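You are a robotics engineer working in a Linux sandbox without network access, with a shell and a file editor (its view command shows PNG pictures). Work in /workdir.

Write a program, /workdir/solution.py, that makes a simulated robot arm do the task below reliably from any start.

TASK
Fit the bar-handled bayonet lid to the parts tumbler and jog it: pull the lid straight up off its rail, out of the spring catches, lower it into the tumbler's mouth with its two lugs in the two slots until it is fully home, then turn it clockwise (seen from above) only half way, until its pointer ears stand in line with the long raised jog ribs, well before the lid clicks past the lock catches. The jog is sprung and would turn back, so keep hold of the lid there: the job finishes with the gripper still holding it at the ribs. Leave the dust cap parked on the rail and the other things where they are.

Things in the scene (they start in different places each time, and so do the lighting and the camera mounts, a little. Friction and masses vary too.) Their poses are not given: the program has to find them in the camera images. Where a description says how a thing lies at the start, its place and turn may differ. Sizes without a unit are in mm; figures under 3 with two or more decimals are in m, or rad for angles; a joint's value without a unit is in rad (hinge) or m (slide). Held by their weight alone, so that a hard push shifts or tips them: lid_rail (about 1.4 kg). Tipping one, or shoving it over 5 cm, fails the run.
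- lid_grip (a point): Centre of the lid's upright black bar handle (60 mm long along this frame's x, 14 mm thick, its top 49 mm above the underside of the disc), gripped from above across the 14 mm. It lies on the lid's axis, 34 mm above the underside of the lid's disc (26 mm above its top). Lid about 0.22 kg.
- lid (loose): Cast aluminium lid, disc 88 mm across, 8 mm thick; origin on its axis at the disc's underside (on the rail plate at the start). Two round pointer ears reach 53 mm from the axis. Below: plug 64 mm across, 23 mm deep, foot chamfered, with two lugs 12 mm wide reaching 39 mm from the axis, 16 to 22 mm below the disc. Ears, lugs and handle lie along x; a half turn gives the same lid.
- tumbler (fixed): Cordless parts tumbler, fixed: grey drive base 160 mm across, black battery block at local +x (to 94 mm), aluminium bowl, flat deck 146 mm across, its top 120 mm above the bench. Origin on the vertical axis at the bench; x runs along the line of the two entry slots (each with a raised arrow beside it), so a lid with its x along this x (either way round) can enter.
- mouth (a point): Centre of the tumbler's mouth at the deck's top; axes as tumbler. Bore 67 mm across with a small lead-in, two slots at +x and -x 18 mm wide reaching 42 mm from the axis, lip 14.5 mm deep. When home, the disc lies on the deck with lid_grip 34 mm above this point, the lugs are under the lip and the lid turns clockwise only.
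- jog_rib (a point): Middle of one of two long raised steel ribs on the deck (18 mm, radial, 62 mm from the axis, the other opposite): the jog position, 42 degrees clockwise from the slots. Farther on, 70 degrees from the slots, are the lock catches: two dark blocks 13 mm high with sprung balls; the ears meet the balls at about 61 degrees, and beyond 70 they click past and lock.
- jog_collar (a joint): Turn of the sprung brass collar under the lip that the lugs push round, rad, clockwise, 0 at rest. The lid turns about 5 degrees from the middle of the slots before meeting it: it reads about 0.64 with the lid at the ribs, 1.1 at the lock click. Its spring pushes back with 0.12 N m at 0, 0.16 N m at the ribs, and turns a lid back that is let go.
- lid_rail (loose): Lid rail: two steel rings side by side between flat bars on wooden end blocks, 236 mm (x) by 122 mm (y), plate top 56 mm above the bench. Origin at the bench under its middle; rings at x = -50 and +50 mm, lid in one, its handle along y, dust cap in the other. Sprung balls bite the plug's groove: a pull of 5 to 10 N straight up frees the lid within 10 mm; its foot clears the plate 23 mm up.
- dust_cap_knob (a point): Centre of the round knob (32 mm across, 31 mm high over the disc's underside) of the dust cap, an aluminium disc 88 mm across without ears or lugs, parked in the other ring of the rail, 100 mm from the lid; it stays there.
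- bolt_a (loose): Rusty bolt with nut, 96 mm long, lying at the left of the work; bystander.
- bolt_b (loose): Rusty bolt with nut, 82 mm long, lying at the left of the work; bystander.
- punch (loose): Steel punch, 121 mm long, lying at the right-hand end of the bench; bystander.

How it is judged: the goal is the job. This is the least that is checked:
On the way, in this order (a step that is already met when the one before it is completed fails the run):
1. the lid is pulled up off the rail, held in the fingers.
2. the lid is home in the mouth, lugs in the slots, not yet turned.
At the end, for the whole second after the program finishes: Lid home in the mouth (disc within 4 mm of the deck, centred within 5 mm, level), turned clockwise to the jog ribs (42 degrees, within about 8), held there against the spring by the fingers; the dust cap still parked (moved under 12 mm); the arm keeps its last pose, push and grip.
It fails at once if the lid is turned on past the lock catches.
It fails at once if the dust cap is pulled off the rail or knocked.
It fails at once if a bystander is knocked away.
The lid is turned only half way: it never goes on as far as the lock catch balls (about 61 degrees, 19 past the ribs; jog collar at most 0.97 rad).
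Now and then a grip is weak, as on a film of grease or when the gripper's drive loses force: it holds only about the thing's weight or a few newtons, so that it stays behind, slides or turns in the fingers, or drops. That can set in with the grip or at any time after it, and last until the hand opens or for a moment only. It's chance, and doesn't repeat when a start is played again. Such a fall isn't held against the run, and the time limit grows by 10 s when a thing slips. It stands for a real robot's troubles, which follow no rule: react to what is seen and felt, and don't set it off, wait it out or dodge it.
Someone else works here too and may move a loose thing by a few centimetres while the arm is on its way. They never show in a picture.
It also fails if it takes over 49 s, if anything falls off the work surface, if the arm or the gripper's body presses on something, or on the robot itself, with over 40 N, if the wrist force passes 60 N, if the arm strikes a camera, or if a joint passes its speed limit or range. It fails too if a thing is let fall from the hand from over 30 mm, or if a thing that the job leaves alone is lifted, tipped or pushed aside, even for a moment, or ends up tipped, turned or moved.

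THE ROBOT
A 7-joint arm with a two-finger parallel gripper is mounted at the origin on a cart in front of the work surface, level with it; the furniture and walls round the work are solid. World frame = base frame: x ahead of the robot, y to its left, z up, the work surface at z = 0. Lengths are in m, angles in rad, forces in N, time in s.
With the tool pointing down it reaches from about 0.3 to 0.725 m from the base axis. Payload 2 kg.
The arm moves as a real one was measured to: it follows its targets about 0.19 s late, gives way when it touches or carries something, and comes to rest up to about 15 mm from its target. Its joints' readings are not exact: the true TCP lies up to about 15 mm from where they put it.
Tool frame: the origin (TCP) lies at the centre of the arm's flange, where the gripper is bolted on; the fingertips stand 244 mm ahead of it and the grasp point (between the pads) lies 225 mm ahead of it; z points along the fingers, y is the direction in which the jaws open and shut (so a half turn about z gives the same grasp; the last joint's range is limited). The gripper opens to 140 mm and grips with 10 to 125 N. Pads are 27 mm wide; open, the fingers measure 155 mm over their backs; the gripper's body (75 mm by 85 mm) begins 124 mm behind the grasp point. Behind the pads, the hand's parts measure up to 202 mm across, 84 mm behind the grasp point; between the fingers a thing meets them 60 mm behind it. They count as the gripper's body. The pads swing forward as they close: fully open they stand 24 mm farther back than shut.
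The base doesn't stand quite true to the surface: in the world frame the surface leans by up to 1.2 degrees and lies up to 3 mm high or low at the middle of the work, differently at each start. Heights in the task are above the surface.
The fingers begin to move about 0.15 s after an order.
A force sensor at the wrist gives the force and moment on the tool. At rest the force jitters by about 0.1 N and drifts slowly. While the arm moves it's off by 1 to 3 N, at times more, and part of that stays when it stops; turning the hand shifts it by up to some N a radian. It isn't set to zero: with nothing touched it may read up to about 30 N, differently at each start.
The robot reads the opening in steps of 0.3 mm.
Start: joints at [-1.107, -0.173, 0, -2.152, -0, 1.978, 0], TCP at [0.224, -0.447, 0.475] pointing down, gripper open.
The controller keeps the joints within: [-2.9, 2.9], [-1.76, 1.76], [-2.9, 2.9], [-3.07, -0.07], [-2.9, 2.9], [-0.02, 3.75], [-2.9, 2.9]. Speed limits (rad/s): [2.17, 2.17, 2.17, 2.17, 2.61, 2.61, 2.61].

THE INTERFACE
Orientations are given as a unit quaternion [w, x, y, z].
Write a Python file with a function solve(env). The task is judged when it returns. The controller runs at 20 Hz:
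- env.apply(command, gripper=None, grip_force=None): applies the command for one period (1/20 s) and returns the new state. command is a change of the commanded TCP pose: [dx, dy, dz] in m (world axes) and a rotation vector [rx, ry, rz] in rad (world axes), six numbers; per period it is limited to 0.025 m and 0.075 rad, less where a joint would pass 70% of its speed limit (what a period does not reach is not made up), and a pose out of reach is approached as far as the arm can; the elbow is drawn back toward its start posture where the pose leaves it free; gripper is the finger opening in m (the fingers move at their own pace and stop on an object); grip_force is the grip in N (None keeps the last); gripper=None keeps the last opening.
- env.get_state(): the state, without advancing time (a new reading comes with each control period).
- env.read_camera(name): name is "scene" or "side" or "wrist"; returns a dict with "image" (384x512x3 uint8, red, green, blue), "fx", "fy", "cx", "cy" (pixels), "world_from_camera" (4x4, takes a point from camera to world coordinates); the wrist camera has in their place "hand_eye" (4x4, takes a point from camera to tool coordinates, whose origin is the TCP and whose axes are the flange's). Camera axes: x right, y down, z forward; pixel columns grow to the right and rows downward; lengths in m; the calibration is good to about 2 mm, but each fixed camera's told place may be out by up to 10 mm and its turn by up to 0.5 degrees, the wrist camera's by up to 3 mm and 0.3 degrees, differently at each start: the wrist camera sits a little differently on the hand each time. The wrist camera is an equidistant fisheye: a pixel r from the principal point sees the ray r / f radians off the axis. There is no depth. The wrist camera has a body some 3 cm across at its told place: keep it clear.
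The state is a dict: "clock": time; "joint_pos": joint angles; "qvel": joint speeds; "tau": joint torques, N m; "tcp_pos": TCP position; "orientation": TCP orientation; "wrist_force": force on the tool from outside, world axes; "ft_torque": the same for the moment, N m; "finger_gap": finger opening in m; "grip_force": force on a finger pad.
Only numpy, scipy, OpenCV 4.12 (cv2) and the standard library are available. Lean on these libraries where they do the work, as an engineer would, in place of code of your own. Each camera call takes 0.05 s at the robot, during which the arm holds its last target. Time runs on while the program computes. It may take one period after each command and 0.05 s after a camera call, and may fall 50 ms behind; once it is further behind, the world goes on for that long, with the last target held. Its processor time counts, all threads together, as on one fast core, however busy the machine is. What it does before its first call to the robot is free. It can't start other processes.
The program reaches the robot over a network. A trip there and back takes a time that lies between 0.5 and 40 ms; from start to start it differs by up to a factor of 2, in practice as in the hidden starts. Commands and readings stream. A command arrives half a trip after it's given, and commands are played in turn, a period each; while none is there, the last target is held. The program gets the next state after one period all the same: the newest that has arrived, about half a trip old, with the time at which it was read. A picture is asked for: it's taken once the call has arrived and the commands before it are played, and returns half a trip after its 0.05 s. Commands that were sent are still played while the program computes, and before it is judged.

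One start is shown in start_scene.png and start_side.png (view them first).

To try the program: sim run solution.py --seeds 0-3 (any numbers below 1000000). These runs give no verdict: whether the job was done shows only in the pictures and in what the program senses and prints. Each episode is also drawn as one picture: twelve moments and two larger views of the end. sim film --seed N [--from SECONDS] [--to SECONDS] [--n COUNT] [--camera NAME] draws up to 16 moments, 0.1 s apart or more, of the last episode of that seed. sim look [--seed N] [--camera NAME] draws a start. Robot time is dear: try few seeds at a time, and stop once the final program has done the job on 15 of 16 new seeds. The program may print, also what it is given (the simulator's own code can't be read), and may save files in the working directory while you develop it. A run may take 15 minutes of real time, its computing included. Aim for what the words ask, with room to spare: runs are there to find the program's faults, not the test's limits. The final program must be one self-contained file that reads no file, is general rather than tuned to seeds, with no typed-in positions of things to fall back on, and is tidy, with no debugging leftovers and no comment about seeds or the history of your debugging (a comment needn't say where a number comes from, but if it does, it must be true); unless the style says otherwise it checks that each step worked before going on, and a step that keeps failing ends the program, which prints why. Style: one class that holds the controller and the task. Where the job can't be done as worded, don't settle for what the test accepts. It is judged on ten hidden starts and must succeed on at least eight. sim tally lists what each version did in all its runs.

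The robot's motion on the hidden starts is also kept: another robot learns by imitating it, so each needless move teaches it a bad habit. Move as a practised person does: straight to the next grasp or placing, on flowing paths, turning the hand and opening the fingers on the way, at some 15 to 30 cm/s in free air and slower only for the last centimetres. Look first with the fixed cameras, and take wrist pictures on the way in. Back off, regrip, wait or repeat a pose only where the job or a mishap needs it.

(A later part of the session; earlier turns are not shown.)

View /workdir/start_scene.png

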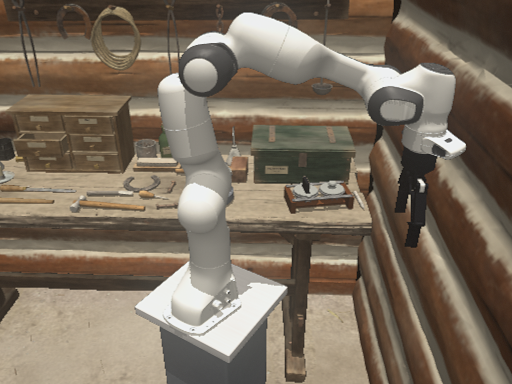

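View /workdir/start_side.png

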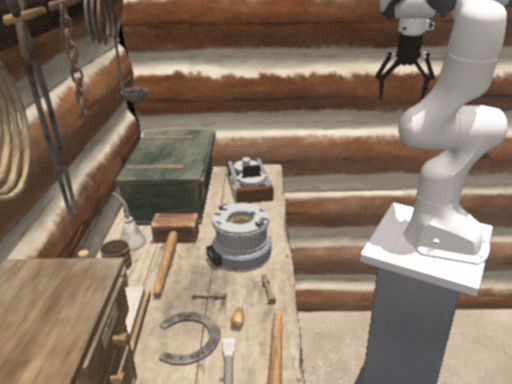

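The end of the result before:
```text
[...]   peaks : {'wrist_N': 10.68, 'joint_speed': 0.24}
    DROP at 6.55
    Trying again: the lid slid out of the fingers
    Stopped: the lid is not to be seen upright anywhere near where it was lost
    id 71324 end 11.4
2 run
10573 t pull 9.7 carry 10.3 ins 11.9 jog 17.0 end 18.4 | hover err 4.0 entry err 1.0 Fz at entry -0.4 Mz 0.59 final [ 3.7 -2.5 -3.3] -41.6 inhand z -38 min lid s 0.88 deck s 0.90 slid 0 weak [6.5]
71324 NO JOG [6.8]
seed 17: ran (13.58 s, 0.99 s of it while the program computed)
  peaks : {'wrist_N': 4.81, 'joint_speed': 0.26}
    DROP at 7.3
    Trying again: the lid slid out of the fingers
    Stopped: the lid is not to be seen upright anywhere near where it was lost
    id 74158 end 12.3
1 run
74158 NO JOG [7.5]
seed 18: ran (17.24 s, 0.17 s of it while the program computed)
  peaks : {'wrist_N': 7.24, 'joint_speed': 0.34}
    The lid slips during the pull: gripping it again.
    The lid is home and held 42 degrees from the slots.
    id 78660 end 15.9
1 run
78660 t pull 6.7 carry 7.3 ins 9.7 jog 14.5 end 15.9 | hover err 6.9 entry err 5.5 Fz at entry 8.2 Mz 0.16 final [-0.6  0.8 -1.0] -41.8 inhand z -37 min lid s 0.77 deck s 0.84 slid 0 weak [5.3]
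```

```bash
cd /workdir; python3 an.py 71324,74158 | grep -A30 -e == | grep -e fallen -e == ; python3 - <<'E'
import pickle,cv2,numpy as np
r=[]
for id in ('53094','10573','71324','74158'):
    ev,_,_=pickle.load(open(f'd/run{id}.pkl','rb'))
    im=[e[2][0]['image'] for e in ev if e[0]=='fallen'][:4]
    r.append(np.hstack(im+[im[0]*0]*(4-len(im))))
cv2.imwrite('w.png',np.vstack(r)[...,::-1])
E
python3 an.py 53094 8.6 11.3 2 | cut -c1-170 | tail -50|head -42; python3 an.py 10573 14 18.5 3 | cut -c1-170| tail -52; python3 an.py 78660 9.6 15 3 | cut -c1-170|tail -48
```

View /workdir/w.png

```text
== 71324
7.51 fallen [ 551.6 -202.6   63.5] yaw 28.1 tilt [-3.7 10.8] s 0.44 | None
8.49 fallen [ 576.9 -215.4  128.7] yaw 29.5 tilt [-3.2  5.0] s 0.49 | None
9.61 fallen [ 580.4 -230.2   36.1] yaw 29.1 tilt [-8.7  5.4] s 0.45 | None
11.18 fallen [ 563.4 -187.5   99.5] yaw 21.4 tilt [14.7  3.7] s 0.46 | None
== 74158
8.28 fallen [430.2 350.3 117.7] yaw 22.6 tilt [2.4 2.7] s 0.57 | None
9.37 fallen [430.4 349.6 110.8] yaw 22.6 tilt [3.0 3.2] s 0.48 | None
10.50 fallen [427.7 348.3 124.9] yaw 23.7 tilt [1.7 2.4] s 0.58 | None
12.08 fallen [427.8 339.5  49.8] yaw 21.6 tilt [ 9.1 -9.3] s 0.53 | None
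7.04 fallen [543.9  81.4  26.5] yaw 33.3 tilt [-0.6  4.0] s 0.88 | None
7.24 --- grasp 
7.36 loose [544.0  81.3  26.9] yaw 33.5 tilt [-0.4  4.1] s 0.87 | 0.23132138742971536
7.67 loose [543.6  82.2  25.1] yaw 33.5 tilt [-0.4  4.0] s 0.85 | 0.1995656674340691
8.05 loose [544.6  82.3  24.6] yaw 33.0 tilt [2.4 4.4] s 0.98 | 0.11175614629035227
8.27 loose [544.0  84.8  23.9] yaw 33.0 tilt [-0.5  2.7] s 0.98 | 0.06407278397165714
8.54 loose [542.9  86.0  24.4] yaw 33.3 tilt [-1.6  2.3] s 0.89 | 0.02857280039342014
8.69    [545.5  86.0  79.7] y34.2 e[ 3.0 -1.2  9.7  0.0  1.9  0.9] tr[-1.7  0.1 -1.0 -0.3 -0.2 -1.2] F[0.0 0.0 0.0] M[0.0 0.0 0.0] g60.0 0
8.79    [544.8  86.1  74.4] y33.9 e[ 2.4 -1.1 10.1  0.0  1.7  0.6] tr[-2.0  0.2 -0.8 -0.4 -0.3 -1.5] F[-0.3 -0.3  1.2] M[-0.2 -0.2  0.1] g60.0 0
8.89    [544.9  86.6  70.0] y33.6 e[ 2.7 -0.6  9.6  0.1  1.2  0.3] tr[-2.5  0.3 -0.4 -0.4 -0.4 -1.6] F[-0.6 -0.4  2.6] M[-15.9 -11.7   2.1] g60.0 1
8.99    [545.7  86.9  69.7] y33.2 e[ 3.8 -0.5  9.3  0.1  0.9 -0.0] tr[-3.2  0.3 -0.6 -0.4 -0.5 -1.6] F[-0.8  0.2  4.5] M[-1.9 16.9 -2.7] g60.0 2
9.09    [546.2  87.1  69.3] y33.1 e[ 4.3 -0.3  8.9  0.2  0.4 -0.2] tr[-4.4  0.3 -2.7 -0.5 -0.5 -1.6] F[-2.0  0.4  7.6] M[-22.4  32.9  -7.4] g60.0 3
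9.19    [546.6  87.2  69.0] y33.1 e[ 4.7 -0.2  8.7  0.3 -0.0 -0.2] tr[-5.8  0.3 -5.9 -0.5 -0.5 -1.6] F[-2.1  0.4  9.8] M[-26.5  27.0  -7.3] g60.0 4
9.29    [546.9  87.2  68.8] y33.2 e[ 5.0 -0.2  8.4  0.3 -0.4 -0.1] tr[-7.4  0.3 -9.0 -0.5 -0.5 -1.6] F[-2.4  0.5 11.6] M[-31.5  20.8  -6.7] g60.0 5
9.39    [547.1  87.3  68.6] y33.2 e[ 5.1 -0.1  8.2  0.3 -0.7 -0.1] tr[ -9.1   0.3 -12.1  -0.6  -0.5  -1.6] F[-2.6  0.1 12.3] M[-41.5  15.8  -5.9] g60.0 6
9.49    [547.2  87.3  68.4] y33.3 e[ 5.3 -0.1  8.0  0.3 -1.0 -0.0] tr[-10.9   0.3 -15.1  -0.6  -0.4  -1.6] F[-2.3  0.2 14.5] M[-51.7   8.8  -7.2] g60.0 6
9.59    [547.4  87.3  68.2] y33.3 e[ 5.5 -0.1  7.8  0.3 -1.2  0.0] tr[-12.8   0.3 -18.0  -0.6  -0.2  -1.6] F[-2.3  0.3 15.8] M[-57.9  -1.0  -6.8] g60.0 7
9.69    [547.5  87.3  68.0] y33.3 e[ 5.6 -0.1  7.6  0.2 -1.4  0.0] tr[-14.7   0.3 -20.8  -0.7  -0.0  -1.6] F[-2.1  0.1 17.3] M[-67.2 -11.2  -4.8] g60.0 7
9.79    [547.6  87.3  67.9] y33.4 e[ 5.7 -0.2  7.5  0.2 -1.6  0.1] tr[-16.7   0.3 -23.6  -0.7   0.2  -1.6] F[-2.2  0.1 18.5] M[-74.8 -22.9  -4.3] g60.0 8
9.89    [547.6  87.3  67.7] y33.4 e[ 5.7 -0.2  7.4  0.2 -1.7  0.1] tr[-18.7   0.3 -25.0  -0.7   0.4  -1.6] F[-1.9  0.3 19.2] M[-81.6 -34.1  -4.5] g60.0 9
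9.99    [547.6  87.2  67.6] y33.4 e[ 5.7 -0.2  7.3  0.2 -1.8  0.1] tr[-20.7   0.3 -25.0  -0.7   0.6  -1.6] F[-1.2 -0.2 19.6] M[-85.3 -56.4  -0.6] g60.0 8
10.09    [547.6  87.2  67.6] y33.4 e[ 5.7 -0.2  7.2  0.2 -1.8  0.1] tr[-22.7   0.3 -25.0  -0.7   0.9  -1.6] F[-0.3  0.1 19.3] M[-82.8 -77.7   3.4] g60.0 8
10.19    [547.5  84.7  66.7] y33.4 e[ 5.6 -2.7  6.3  0.0 -1.8  0.1] tr[-24.7   0.3 -25.0  -0.7   1.1  -1.6] F[ 4.1 -3.1 15.7] M[-160.3 -167.9   21.8] g42.0 2
10.29    [540.9  86.6  61.6] y33.2 e[-1.0 -0.8  1.2  0.2 -1.1 -0.1] tr[-25.0   1.4 -25.0  -0.7   1.4  -1.6] F[-1.6  4.7  5.0] M[141.0  30.4   8.4] g17.1 2
10.34 --- pull 
10.39    [538.2  89.4  60.4] y33.5 e[-0.6  0.7 -3.7 -0.0  0.0  0.1] tr[-22.1   2.3 -25.0  -0.8   2.4  -1.7] F[ 0.2 -2.1 16.0] M[-75.9 -31.5   3.6] g12.0 60
10.49    [538.2  89.3  60.3] y33.4 e[ -0.6   0.6 -10.7  -0.0   0.0   0.0] tr[-22.0   2.3 -25.0  -0.8   2.4  -1.7] F[-0.5 -0.4 10.0] M[33.0  7.2  3.3] g12.0 61
10.59    [537.9  89.3  60.1] y33.5 e[ -0.9   0.6 -18.0  -0.0   0.1   0.0] tr[-21.8   2.3 -25.0  -0.8   2.4  -1.7] F[ 0.9 -0.2  9.1] M[ 16.3 -32.9  -1.0] g12.0 62
10.69    [537.8  89.3  60.2] y33.4 e[ -0.9   0.6 -24.9  -0.0   0.1   0.0] tr[-21.5   2.3 -25.0  -0.8   2.4  -1.7] F[ 0.9 -0.1  6.6] M[ 32.2 -42.2  -0.9] g12.0 61
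10.79    [536.4  88.9  60.2] y33.4 e[ -2.4   0.1 -31.9  -0.1   0.3   0.0] tr[-21.0   2.2 -25.0  -0.8   2.4  -1.7] F[1.2 0.1 3.3] M[ 19.6 -31.7  -1.3] g12.0 61
10.89    [532.7  87.9  60.3] y33.4 e[ -6.0  -0.9 -38.8  -0.3   0.9  -0.0] tr[-19.8   2.2 -25.0  -0.8   2.3  -1.6] F[0.1 0.5 0.2] M[11.5 -4.7 -1.4] g12.0 61
10.99    [529.0  86.7  60.7] y33.4 e[ -9.8  -2.0 -45.4  -0.4   1.6  -0.1] tr[-17.2   2.3 -25.0  -0.8   2.1  -1.6] F[ 0.0  0.6 -1.8] M[ 2.9 13.2 -2.2] g12.0 60
11.09    [528.2  86.2  63.5] y33.3 e[-10.6  -2.5 -49.6  -0.5   1.9  -0.1] tr[-13.4   2.8 -25.0  -0.7   1.9  -1.6] F[-0.1 -0.6 -1.7] M[ 4.0 12.5 -0.3] g12.0 60
11.19    [530.8  86.3  69.2] y33.3 e[ -8.0  -2.4 -50.8  -0.6   1.8  -0.1] tr[ -9.7   3.5 -25.0  -0.6   1.6  -1.6] F[-0.2 -0.5 -1.8] M[ 4.8  6.2 -0.4] g12.0 60
11.26 held [532.9  85.7  36.1] yaw 33.3 tilt [-0.9  2.7] s 0.91 | [  1.3   0.3 -34.4] yaw 0.0 tilt [ 0.0 -0.0]
11.26 --- carry 
11.38 held [537.5  86.2  45.5] yaw 33.3 tilt [-1.3  2.8] s 0.92 | [  1.3   0.4 -34.3] yaw 0.0 tilt [ 0.1 -0.0]
11.38 deck [615.8  -4.2 133.5] yaw 55.4 tilt [-0.3  0.1] s 0.74 | True
11.85 held [542.9  84.0 126.8] yaw 33.1 tilt [-1.6  3.3] s 0.92 | [  1.3   0.4 -34.3] yaw 0.1 tilt [ 0.1 -0.0]
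11.85 deck [617.2  -6.6 134.1] yaw 55.7 tilt [-0.2  0.1] s 0.78 | True
12.17 held [560.5  62.5 193.9] yaw 39.7 tilt [-2.5  2.4] s 0.77 | [  1.4   0.4 -34.7] yaw 0.1 tilt [ 0.1 -0.0]
12.17 deck [618.5 -10.3 132.1] yaw 55.7 tilt [-0.0  0.2] s 0.88 | True
7.98 loose [496.7 229.0  25.4] yaw 2.2 tilt [ 4.2 -0.3] s 0.94 | 0.19116198642270535
8.30 loose [496.3 227.7  21.3] yaw 2.9 tilt [-0.5 -2.3] s 0.83 | 0.11494339378335014
8.53 loose [494.9 230.1  22.5] yaw 3.5 tilt [2.8 0.3] s 0.89 | 0.06796268653123227
8.84 loose [492.4 231.5  25.1] yaw 4.0 tilt [2.8 0.6] s 0.86 | 0.026624076768586108
9.69 --- pull 
10.32 held [498.9 230.9  36.8] yaw 4.3 tilt [2.1 0.2] s 0.91 | [ -0.0  -3.1 -36.4] yaw 0.1 tilt [-0.0 -0.0]
10.32 --- carry 
10.53 held [497.8 230.0  52.0] yaw 4.4 tilt [2.0 0.4] s 0.86 | [ -0.0  -3.0 -36.8] yaw 0.1 tilt [-0.0 -0.0]
10.53 deck [423.7 336.1 124.5] yaw 0.6 tilt [-0.6 -0.3] s 0.67 | True
10.96 held [497.5 226.8 124.4] yaw 4.3 tilt [2.4 1.2] s 0.88 | [  0.1  -2.9 -37.8] yaw 0.1 tilt [-0.0 -0.0]
10.96 deck [426.4 334.4 127.7] yaw 0.3 tilt [-0.5 -0.2] s 0.74 | True
11.28 held [486.3 255.7 184.6] yaw 3.9 tilt [0.9 0.5] s 0.84 | [  0.0  -2.9 -37.9] yaw 0.1 tilt [-0.1 -0.0]
11.28 deck [426.7 337.0 126.2] yaw 0.3 tilt [-0.0 -0.0] s 0.76 | True
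11.65 held [441.0 319.2 183.5] yaw 2.3 tilt [1.0 0.8] s 0.76 | [  0.0  -2.9 -37.7] yaw 0.1 tilt [-0.1 -0.0]
11.65 deck [426.3 337.2 126.9] yaw -0.1 tilt [-0.1  0.0] s 0.96 | True
11.90 --- insert 
12.32 held [426.9 336.3 155.8] yaw -0.1 tilt [0.5 0.4] s 0.57 | [  0.2  -2.7 -39.0] yaw 0.1 tilt [-0.1 -0.0]
12.32 deck [425.6 337.7 125.7] yaw -0.1 tilt [-0.0 -0.1] s 0.93 | True
13.22 --- jog 
14.12    [425.5 343.7 161.6] y-14.4 e[-1.9  2.4 10.1  0.0  0.1 -5.2] tr[-0.6  3.6  1.1  0.5 -0.8 -5.0] F[0.0 0.0 0.0] M[0.0 0.0 0.0] g12.0 83
14.27    [425.5 343.6 161.5] y-12.6 e[ -1.9   2.3  10.0   0.0   0.1 -10.6] tr[-0.6  3.6  1.1  0.5 -0.8 -5.0] F[ 0.4  1.0 -1.1] M[ 33.5 -23.4 -75.3] g12.0 69
14.42    [425.6 343.4 161.6] y-8.5 e[-1.7  2.1 10.1  0.0  0.0 -8.3] tr[-0.6  3.6  1.1  0.5 -0.8 -4.0] F[ 0.2  1.4 -0.2] M[  18.3  -19.2 -218.7] g11.7 61
14.57    [426.3 342.5 161.5] y-5.2 e[-1.0  1.2 10.0  0.0  0.0 -5.0] tr[-0.6  3.6  1.1  0.5 -0.8 -1.0] F[-0.4  0.7 -1.4] M[  17.5  -27.2 -232.4] g11.7 61
14.72    [426.3 342.3 161.4] y-1.9 e[-1.0  1.0  9.9  0.0  0.1 -1.7] tr[-0.6  3.6  1.1  0.5 -0.8  1.3] F[ 0.3  2.0 -1.9] M[  62.6  -31.2 -243.4] g11.7 61
14.87    [426.0 342.7 161.4] y0.1 e[-1.4  1.5 11.4  0.0  0.1  0.3] tr[-0.6  3.6  1.1  0.5 -0.8  1.8] F[ 0.3  1.8 -1.8] M[  49.9  -23.7 -245.7] g11.7 61
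15.02    [425.9 342.7 161.4] y0.7 e[-1.5  1.4 15.9  0.0  0.1  0.8] tr[-0.6  3.6  1.1  0.5 -0.8  1.8] F[ 0.4  2.2 -0.6] M[  62.4  -32.3 -247.1] g11.7 61
15.12 --- jog 
15.17    [425.9 342.7 161.2] y0.8 e[-1.4  1.4 18.7  0.0  0.0  1.1] tr[-0.6  3.6  1.1  0.5 -0.8  1.6] F[0.1 2.5 1.3] M[  61.9  -21.3 -244.9] g11.7 61
15.32    [426.0 342.7 161.1] y0.8 e[-1.3  1.4 18.6  0.0  0.0  3.8] tr[-0.6  3.6  1.1  0.5 -0.8  1.1] F[-0.4  2.5  2.5] M[  78.0   11.0 -242.9] g11.7 61
15.47    [426.4 342.1 161.1] y-0.7 e[-1.0  0.8 18.6 -0.0  0.0  7.5] tr[-0.6  3.6  1.1  0.5 -0.8  0.6] F[-0.8  1.3  4.6] M[  30.6   26.5 -224.3] g11.7 62
15.62    [426.9 341.4 161.0] y-5.1 e[-0.4  0.1 18.5 -0.0  0.0  9.9] tr[-0.6  3.6  1.1  0.5 -0.8 -0.0] F[-0.6  2.7  4.2] M[  62.3   41.5 -202.1] g11.7 62
15.77    [426.1 343.1 161.2] y-10.3 e[-1.2  1.8 18.7  0.0 -0.0  9.1] tr[-0.6  3.6  1.1  0.5 -0.8 -0.8] F[-0.3  1.4  3.4] M[  18.0    2.6 -100.2] g12.0 65
15.92    [425.8 343.3 161.2] y-13.7 e[-1.5  2.1 18.7  0.0 -0.1  0.3] tr[-0.6  3.6  1.1  0.5 -0.8 -2.6] F[-1.1 -0.1  4.8] M[ 20.5  54.4 -18.5] g12.0 80
16.07    [425.7 343.4 161.2] y-13.5 e[-1.6  2.1 18.7  0.0 -0.1 -7.4] tr[-0.6  3.6  1.1  0.5 -0.8 -5.0] F[-1.1 -0.1  5.0] M[  4.6  46.1 -33.7] g12.0 77
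16.22    [425.7 343.3 161.2] y-10.8 e[ -1.6   2.0  18.7   0.0  -0.1 -10.2] tr[-0.6  3.6  1.1  0.5 -0.8 -4.9] F[0.3 2.0 2.5] M[  62.9   -8.3 -149.8] g11.7 62
16.37    [426.0 343.0 161.3] y-7.3 e[-1.3  1.7 18.8  0.0 -0.1 -7.1] tr[-0.6  3.6  1.1  0.5 -0.8 -2.9] F[0.2 2.5 2.0] M[  41.2   -7.7 -233.3] g11.7 62
16.52    [426.3 342.6 161.2] y-3.9 e[-1.1  1.3 18.7  0.0 -0.1 -3.8] tr[-0.6  3.6  1.1  0.5 -0.8  0.1] F[0.1 2.3 1.8] M[  37.3  -17.4 -237.2] g11.7 62
16.67    [426.2 342.7 161.1] y-0.9 e[-1.1  1.4 18.6  0.0 -0.1 -0.8] tr[-0.6  3.6  1.1  0.5 -0.8  1.7] F[-0.2  2.3  2.7] M[  69.0   -2.4 -250.0] g11.7 61
16.82    [426.1 342.7 161.1] y0.4 e[-1.2  1.5 21.6  0.0 -0.1  0.5] tr[-0.6  3.6  1.1  0.5 -0.8  1.8] F[0.3 2.1 2.7] M[  65.9   -1.4 -249.9] g11.7 61
16.97    [426.2 342.8 160.9] y0.6 e[-1.2  1.6 25.9  0.0 -0.1  0.8] tr[-0.6  3.6  1.1  0.5 -0.8  1.8] F[-0.1  1.6  5.2] M[  51.6   21.4 -251.2] g11.7 62
17.02 --- jog 
17.12    [426.3 342.9 160.8] y0.7 e[-1.1  1.6 27.2  0.1 -0.1  1.7] tr[-0.6  3.6  1.1  0.5 -0.8  1.5] F[0.0 2.0 6.7] M[  50.5   35.6 -243.0] g11.7 62
17.27    [426.7 342.9 160.3] y0.6 e[-0.7  1.6 26.8  0.1 -0.2  5.1] tr[-0.6  3.6  1.1  0.5 -0.8  1.0] F[-1.3  2.1  7.9] M[  50.8   72.3 -227.8] g11.7 62
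17.42    [427.3 342.1 160.3] y-1.7 e[-0.1  0.8 26.8  0.1 -0.2  8.6] tr[-0.6  3.6  1.1  0.5 -0.8  0.4] F[-1.9  0.5  5.9] M[  29.7   42.3 -225.8] g11.7 62
17.57    [427.9 341.4 160.2] y-6.7 e[ 0.6  0.2 26.7  0.1 -0.2 10.7] tr[-0.6  3.6  1.1  0.5 -0.8 -0.3] F[-0.0  1.9  5.5] M[  98.7   46.8 -180.6] g11.7 62
17.72    [428.3 340.5 159.6] y-13.6 e[ 1.0 -0.8 26.1  0.1 -0.3 11.3] tr[-0.6  3.6  1.1  0.5 -0.8 -1.1] F[-1.9  1.3  7.1] M[  61.0   57.3 -209.6] g11.7 62
17.87    [428.4 340.1 159.7] y-21.6 e[ 1.1 -1.2 26.2  0.0 -0.3 10.4] tr[-0.6  3.6  1.1  0.5 -0.8 -1.7] F[-3.4  0.4  7.9] M[   2.6   82.6 -203.0] g11.7 62
18.02    [428.3 339.6 159.7] y-29.2 e[ 1.0 -1.7 26.2  0.0 -0.3  8.6] tr[-0.6  3.6  1.1  0.5 -0.8 -2.0] F[-2.1 -1.2  9.9] M[   4.7   81.5 -201.8] g11.7 62
18.17    [428.1 339.2 159.7] y-35.6 e[ 0.8 -2.1 26.2  0.0 -0.3  5.8] tr[-0.6  3.6  1.1  0.5 -0.8 -2.2] F[-1.9 -2.1  8.8] M[  13.6   80.4 -201.3] g11.7 62
18.32    [427.9 339.0 159.6] y-40.1 e[ 0.5 -2.3 26.1  0.0 -0.2  2.0] tr[-0.6  3.6  1.1  0.5 -0.8 -2.4] F[-2.1 -1.8  8.3] M[  16.7   70.4 -203.7] g11.7 62
18.49 held [425.1 337.4 120.1] yaw -41.9 tilt [-0.3  0.0] s 0.54 | [ -1.0  -3.0 -39.5] yaw 0.1 tilt [-0.1 -0.0]
18.49 deck [422.3 339.3 125.2] yaw -0.0 tilt [ 0.0 -0.1] s 0.90 | True
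9.03 deck [588.1  18.2 133.9] yaw 2.3 tilt [-0.1 -0.0] s 0.78 | True
9.41 held [576.8  39.7 183.6] yaw 4.2 tilt [-1.0  0.9] s 0.68 | [ -0.4  -0.1 -36.5] yaw 0.0 tilt [-0.1 -0.0]
9.41 deck [588.6  16.4 131.8] yaw 2.7 tilt [-0.1  0.0] s 0.76 | True
9.66    [584.7  20.6 210.1] y2.5 e[-5.8  2.6  5.6 -1.0 -0.2 -0.0] tr[1.3 2.5 2.8 0.2 0.1 0.1] F[0.0 0.0 0.0] M[0.0 0.0 0.0] g11.7 60
9.71 --- insert 
9.81    [586.3  16.9 205.2] y2.3 e[-4.3 -0.5  3.9 -0.9  0.1 -0.3] tr[2.9 3.8 3.6 0.4 0.1 0.2] F[-0.6  0.6 -1.5] M[-2.9 -2.7 -0.3] g11.7 60
9.96    [587.6  16.3 201.6] y2.4 e[-3.0 -1.1  4.5 -0.8  0.4 -0.2] tr[4.6 4.5 3.6 0.6 0.1 0.2] F[-0.3  0.2 -0.4] M[ 0.0 -5.6  1.1] g11.7 60
10.12 held [587.6  16.7 161.0] yaw 2.5 tilt [0.6 0.6] s 0.41 | [ -0.0   0.0 -38.3] yaw 0.0 tilt [-0.1 -0.0]
10.12 deck [588.0  15.5 131.4] yaw 1.7 tilt [-0.1  0.1] s 0.85 | True
10.18    [587.9  17.8 196.9] y2.6 e[-2.2  1.3  5.3 -0.5  0.8  0.9] tr[ 5.9  4.6  3.6  0.7 -0.0  0.3] F[-0.9  0.0 -0.5] M[ 2.1 -6.3 -0.2] g11.7 60
10.32    [588.4  17.4 193.7] y2.4 e[-1.6  1.0  8.1 -0.4  0.9  0.8] tr[ 7.1  4.6  3.6  0.8 -0.2  0.3] F[-1.5  0.6 -0.6] M[-0.0 -3.8  0.7] g11.7 60
10.47    [590.9  16.4 190.1] y2.2 e[ 0.9 -0.1 10.4 -0.3  0.8  0.5] tr[ 7.4  4.6  3.6  0.9 -0.4  0.0] F[-0.3  0.2 -1.1] M[-3.0 -7.0 -0.6] g11.7 60
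10.62    [593.3  16.2 185.1] y2.1 e[ 3.3 -0.2 11.4 -0.2  0.6  0.4] tr[ 6.7  4.6  3.6  0.9 -0.5 -0.2] F[-2.1  0.6  4.0] M[ 0.2 37.6  0.2] g11.7 60
10.78    [595.3  16.4 184.8] y2.1 e[ 5.2 -0.0 13.7 -0.2  0.3  0.4] tr[ 4.7  4.6  3.6  0.9 -0.6 -0.4] F[-2.5  0.3  6.2] M[-6.0 57.6 -0.8] g11.7 61
10.93    [595.1  16.4 184.7] y2.1 e[ 5.1 -0.0 13.8 -0.1  0.2  0.4] tr[ 2.0  4.6  3.6  0.9 -0.6 -0.6] F[-2.6  0.4  7.1] M[-5.5 57.1 -0.5] g11.7 61
11.07    [594.8  16.4 184.6] y2.0 e[ 4.8 -0.1 13.8  0.0 -0.0  0.3] tr[-0.6  4.6  3.6  0.9 -0.6 -0.8] F[-1.8  0.0  7.0] M[-9.5 32.6 -0.9] g11.7 61
11.14 held [594.8  16.4 146.2] yaw 2.0 tilt [-0.1 -0.0] s 0.42 | [  0.1  -0.0 -38.4] yaw 0.0 tilt [-0.1 -0.0]
11.14 deck [587.7  16.5 128.5] yaw 2.0 tilt [-0.1 -0.0] s 0.89 | True
11.29    [594.4  16.5 184.4] y1.9 e[ 4.6 -0.9 13.9  0.1 -0.4 -0.0] tr[-2.8  4.6  3.6  0.9 -0.6 -0.8] F[-1.2 -0.8  7.0] M[-32.8   4.9  -3.5] g11.7 61
11.44    [594.0  16.7 184.2] y1.9 e[ 4.4 -0.8 14.0  0.2 -0.6 -0.1] tr[-5.0  4.6  3.6  0.9 -0.5 -0.9] F[-0.8 -0.6  6.8] M[-33.6 -18.1  -3.3] g11.7 61
11.59    [593.6  16.9 184.0] y1.9 e[ 4.2 -0.5 14.3  0.2 -0.7 -0.2] tr[-7.1  4.6  3.6  0.9 -0.4 -0.9] F[-0.2 -0.6  6.6] M[-42.7 -41.3  -2.6] g11.7 61
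11.74    [593.2  17.1 183.9] y1.9 e[ 3.8  0.0 14.8  0.3 -0.9  0.0] tr[-9.0  4.6  3.6  0.9 -0.2 -0.8] F[ 0.3 -0.2  6.4] M[-31.1 -59.5  -2.1] g11.7 61
11.89    [592.3  17.6 183.8] y1.9 e[ 2.6  0.9 15.4  0.4 -0.9  0.5] tr[-10.6   4.6   3.6   0.8  -0.1  -0.8] F[ 0.2 -0.1  6.5] M[-19.9 -67.7  -2.4] g11.7 61
12.04    [591.5  18.0 183.7] y1.7 e[ 1.3  1.4 15.9  0.4 -0.9  0.4] tr[-11.8   4.6   3.6   0.8   0.1  -0.8] F[ 0.5 -0.3  6.8] M[-12.7 -74.4  -1.8] g11.7 61
12.19    [591.5  18.1 183.6] y1.5 e[ 0.7  1.2 16.2  0.4 -0.9 -0.3] tr[-12.4   4.2   3.6   0.7   0.3  -0.8] F[ 0.7 -0.5  7.2] M[-15.3 -74.2  -1.5] g11.7 61
12.34    [591.5  18.2 183.6] y1.5 e[ 0.4  0.6 16.4  0.5 -0.8 -1.2] tr[-12.8   3.7   3.6   0.6   0.5  -0.8] F[ 0.1 -0.8  7.2] M[-30.2 -71.6  -2.0] g11.7 61
12.49    [591.5  18.3 183.6] y1.5 e[ 0.5 -0.2 16.3  0.5 -0.8 -1.6] tr[-12.8   3.4   3.6   0.5   0.6  -0.7] F[ 0.1 -1.4  7.9] M[-57.2 -69.5  -6.1] g11.7 61
12.64    [591.4  18.6 183.6] y1.5 e[ 1.2 -0.5 15.9  0.5 -0.8 -0.9] tr[-12.8   3.3   3.6   0.4   0.8  -0.1] F[-0.6 -1.9  8.1] M[-75.0 -44.7  -6.2] g11.7 61
12.71 held [592.1  18.9 145.8] yaw 1.6 tilt [-0.9 -0.5] s 0.44 | [  0.1  -0.1 -37.8] yaw 0.0 tilt [-0.1 -0.0]
12.71 deck [587.2  16.9 128.0] yaw 2.0 tilt [-0.0 -0.1] s 0.91 | True
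12.86    [591.4  19.8 183.6] y1.7 e[ 2.7  0.1 15.4  0.6 -0.8  0.5] tr[-12.9   3.3   3.6   0.3   1.0   0.6] F[-0.2 -2.4  7.9] M[-73.8 -35.2  -4.7] g11.7 61
13.01    [591.4  20.2 183.6] y1.7 e[ 3.8  1.1 15.0  0.6 -0.9  1.4] tr[-13.4   3.3   3.6   0.2   1.1   0.8] F[-0.1 -2.0  7.8] M[-66.4 -42.1  -3.9] g11.7 61
13.16    [591.4  20.2 183.6] y1.7 e[ 4.3  2.2 14.5  0.6 -0.9  0.8] tr[-14.6   3.3   3.6   0.1   1.3   0.6] F[ 0.2 -1.7  7.6] M[-54.6 -54.3  -3.4] g11.7 61
13.31    [591.3  20.1 183.6] y1.7 e[ 4.0  3.6 14.5  0.6 -0.8 -0.8] tr[-16.4   3.1   3.6   0.0   1.5  -0.1] F[ 1.2 -1.1  6.8] M[-41.8 -88.9  -2.3] g11.7 61
13.46    [591.2  20.0 183.6] y1.7 e[ 2.8  4.6 14.8  0.6 -0.8 -2.2] tr[-18.4   2.2   3.6  -0.1   1.6  -0.5] F[ 1.3 -0.7  6.8] M[ -20.5 -101.6   -1.0] g11.7 61
13.61    [591.0  19.8 183.5] y2.2 e[ 1.0  4.8 14.9  0.5 -0.8 -1.6] tr[-20.3   0.6   3.6  -0.2   1.8  -0.2] F[ 0.3 -0.4  7.7] M[ -5.8 -74.0   0.8] g11.7 61
13.76    [590.5  19.2 183.3] y2.8 e[-1.2  3.5 14.6  0.5 -0.8  0.8] tr[-21.4  -1.5   3.6  -0.3   2.0   0.6] F[-0.0  0.2  6.7] M[ 14.0 -59.8   2.3] g11.7 61
13.91    [585.4  17.2 179.1] y2.7 e[-6.6  1.0 13.1  0.4 -0.0  1.6] tr[-20.6  -3.3   3.6  -0.4   2.0   1.1] F[5.7 1.3 2.6] M[  41.2 -216.2   -8.0] g11.7 60
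14.06    [585.8  17.1 177.5] y2.7 e[-6.3  1.0 15.6  0.4  0.1  1.5] tr[-20.6  -3.3   3.6  -0.5   2.0   0.7] F[4.7 0.2 1.1] M[  21.0 -212.8   -4.2] g11.7 60
14.21    [586.3  17.0 172.4] y2.4 e[-5.8  0.9 15.4  0.4  0.3  1.2] tr[-20.6  -3.3   3.6  -0.5   2.0  -0.1] F[ 4.7 -0.1  0.5] M[  27.4 -201.6   -3.2] g11.7 60
14.36    [586.7  17.1 166.8] y1.6 e[-5.4  0.9 14.9  0.3  0.5  0.5] tr[-20.6  -3.3   3.6  -0.6   2.0  -0.6] F[3.9 0.7 0.7] M[  22.4 -186.7   -5.7] g11.7 60
14.51 --- jog 
14.51    [587.1  17.0 162.9] y1.2 e[-4.9  0.9 16.2  0.3  0.7 -0.0] tr[-20.6  -3.3   3.6  -0.6   1.9  -0.7] F[1.6 0.3 4.7] M[ -21.1 -103.4   -2.4] g11.7 60
14.66    [587.1  17.0 162.9] y1.1 e[-4.9  0.9 16.2  0.2  0.7  1.7] tr[-20.6  -3.3   3.6  -0.6   1.9  -0.7] F[2.5 1.0 4.1] M[   7.8 -124.6    2.1] g11.7 60
14.81    [587.1  17.1 162.9] y-0.1 e[-4.9  0.9 16.2  0.3  0.7  5.1] tr[-20.6  -3.3   3.6  -0.6   1.9  -0.6] F[1.3 1.1 4.8] M[  13.9 -103.9    2.4] g11.7 60
14.96    [587.1  17.5 162.9] y-3.5 e[-5.0  1.4 16.1  0.3  0.6  8.4] tr[-20.6  -3.3   3.6  -0.6   1.9  -0.4] F[1.6 0.8 4.8] M[  -3.4 -109.6   16.5] g11.7 60
15.93 held [586.6  17.3 124.8] yaw -39.8 tilt [ 0.7 -0.1] s 0.45 | [ -0.0   0.0 -38.3] yaw 0.0 tilt [-0.1 -0.0]
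15.93 deck [586.9  16.6 127.5] yaw 2.3 tilt [-0.0 -0.1] s 0.84 | True
```

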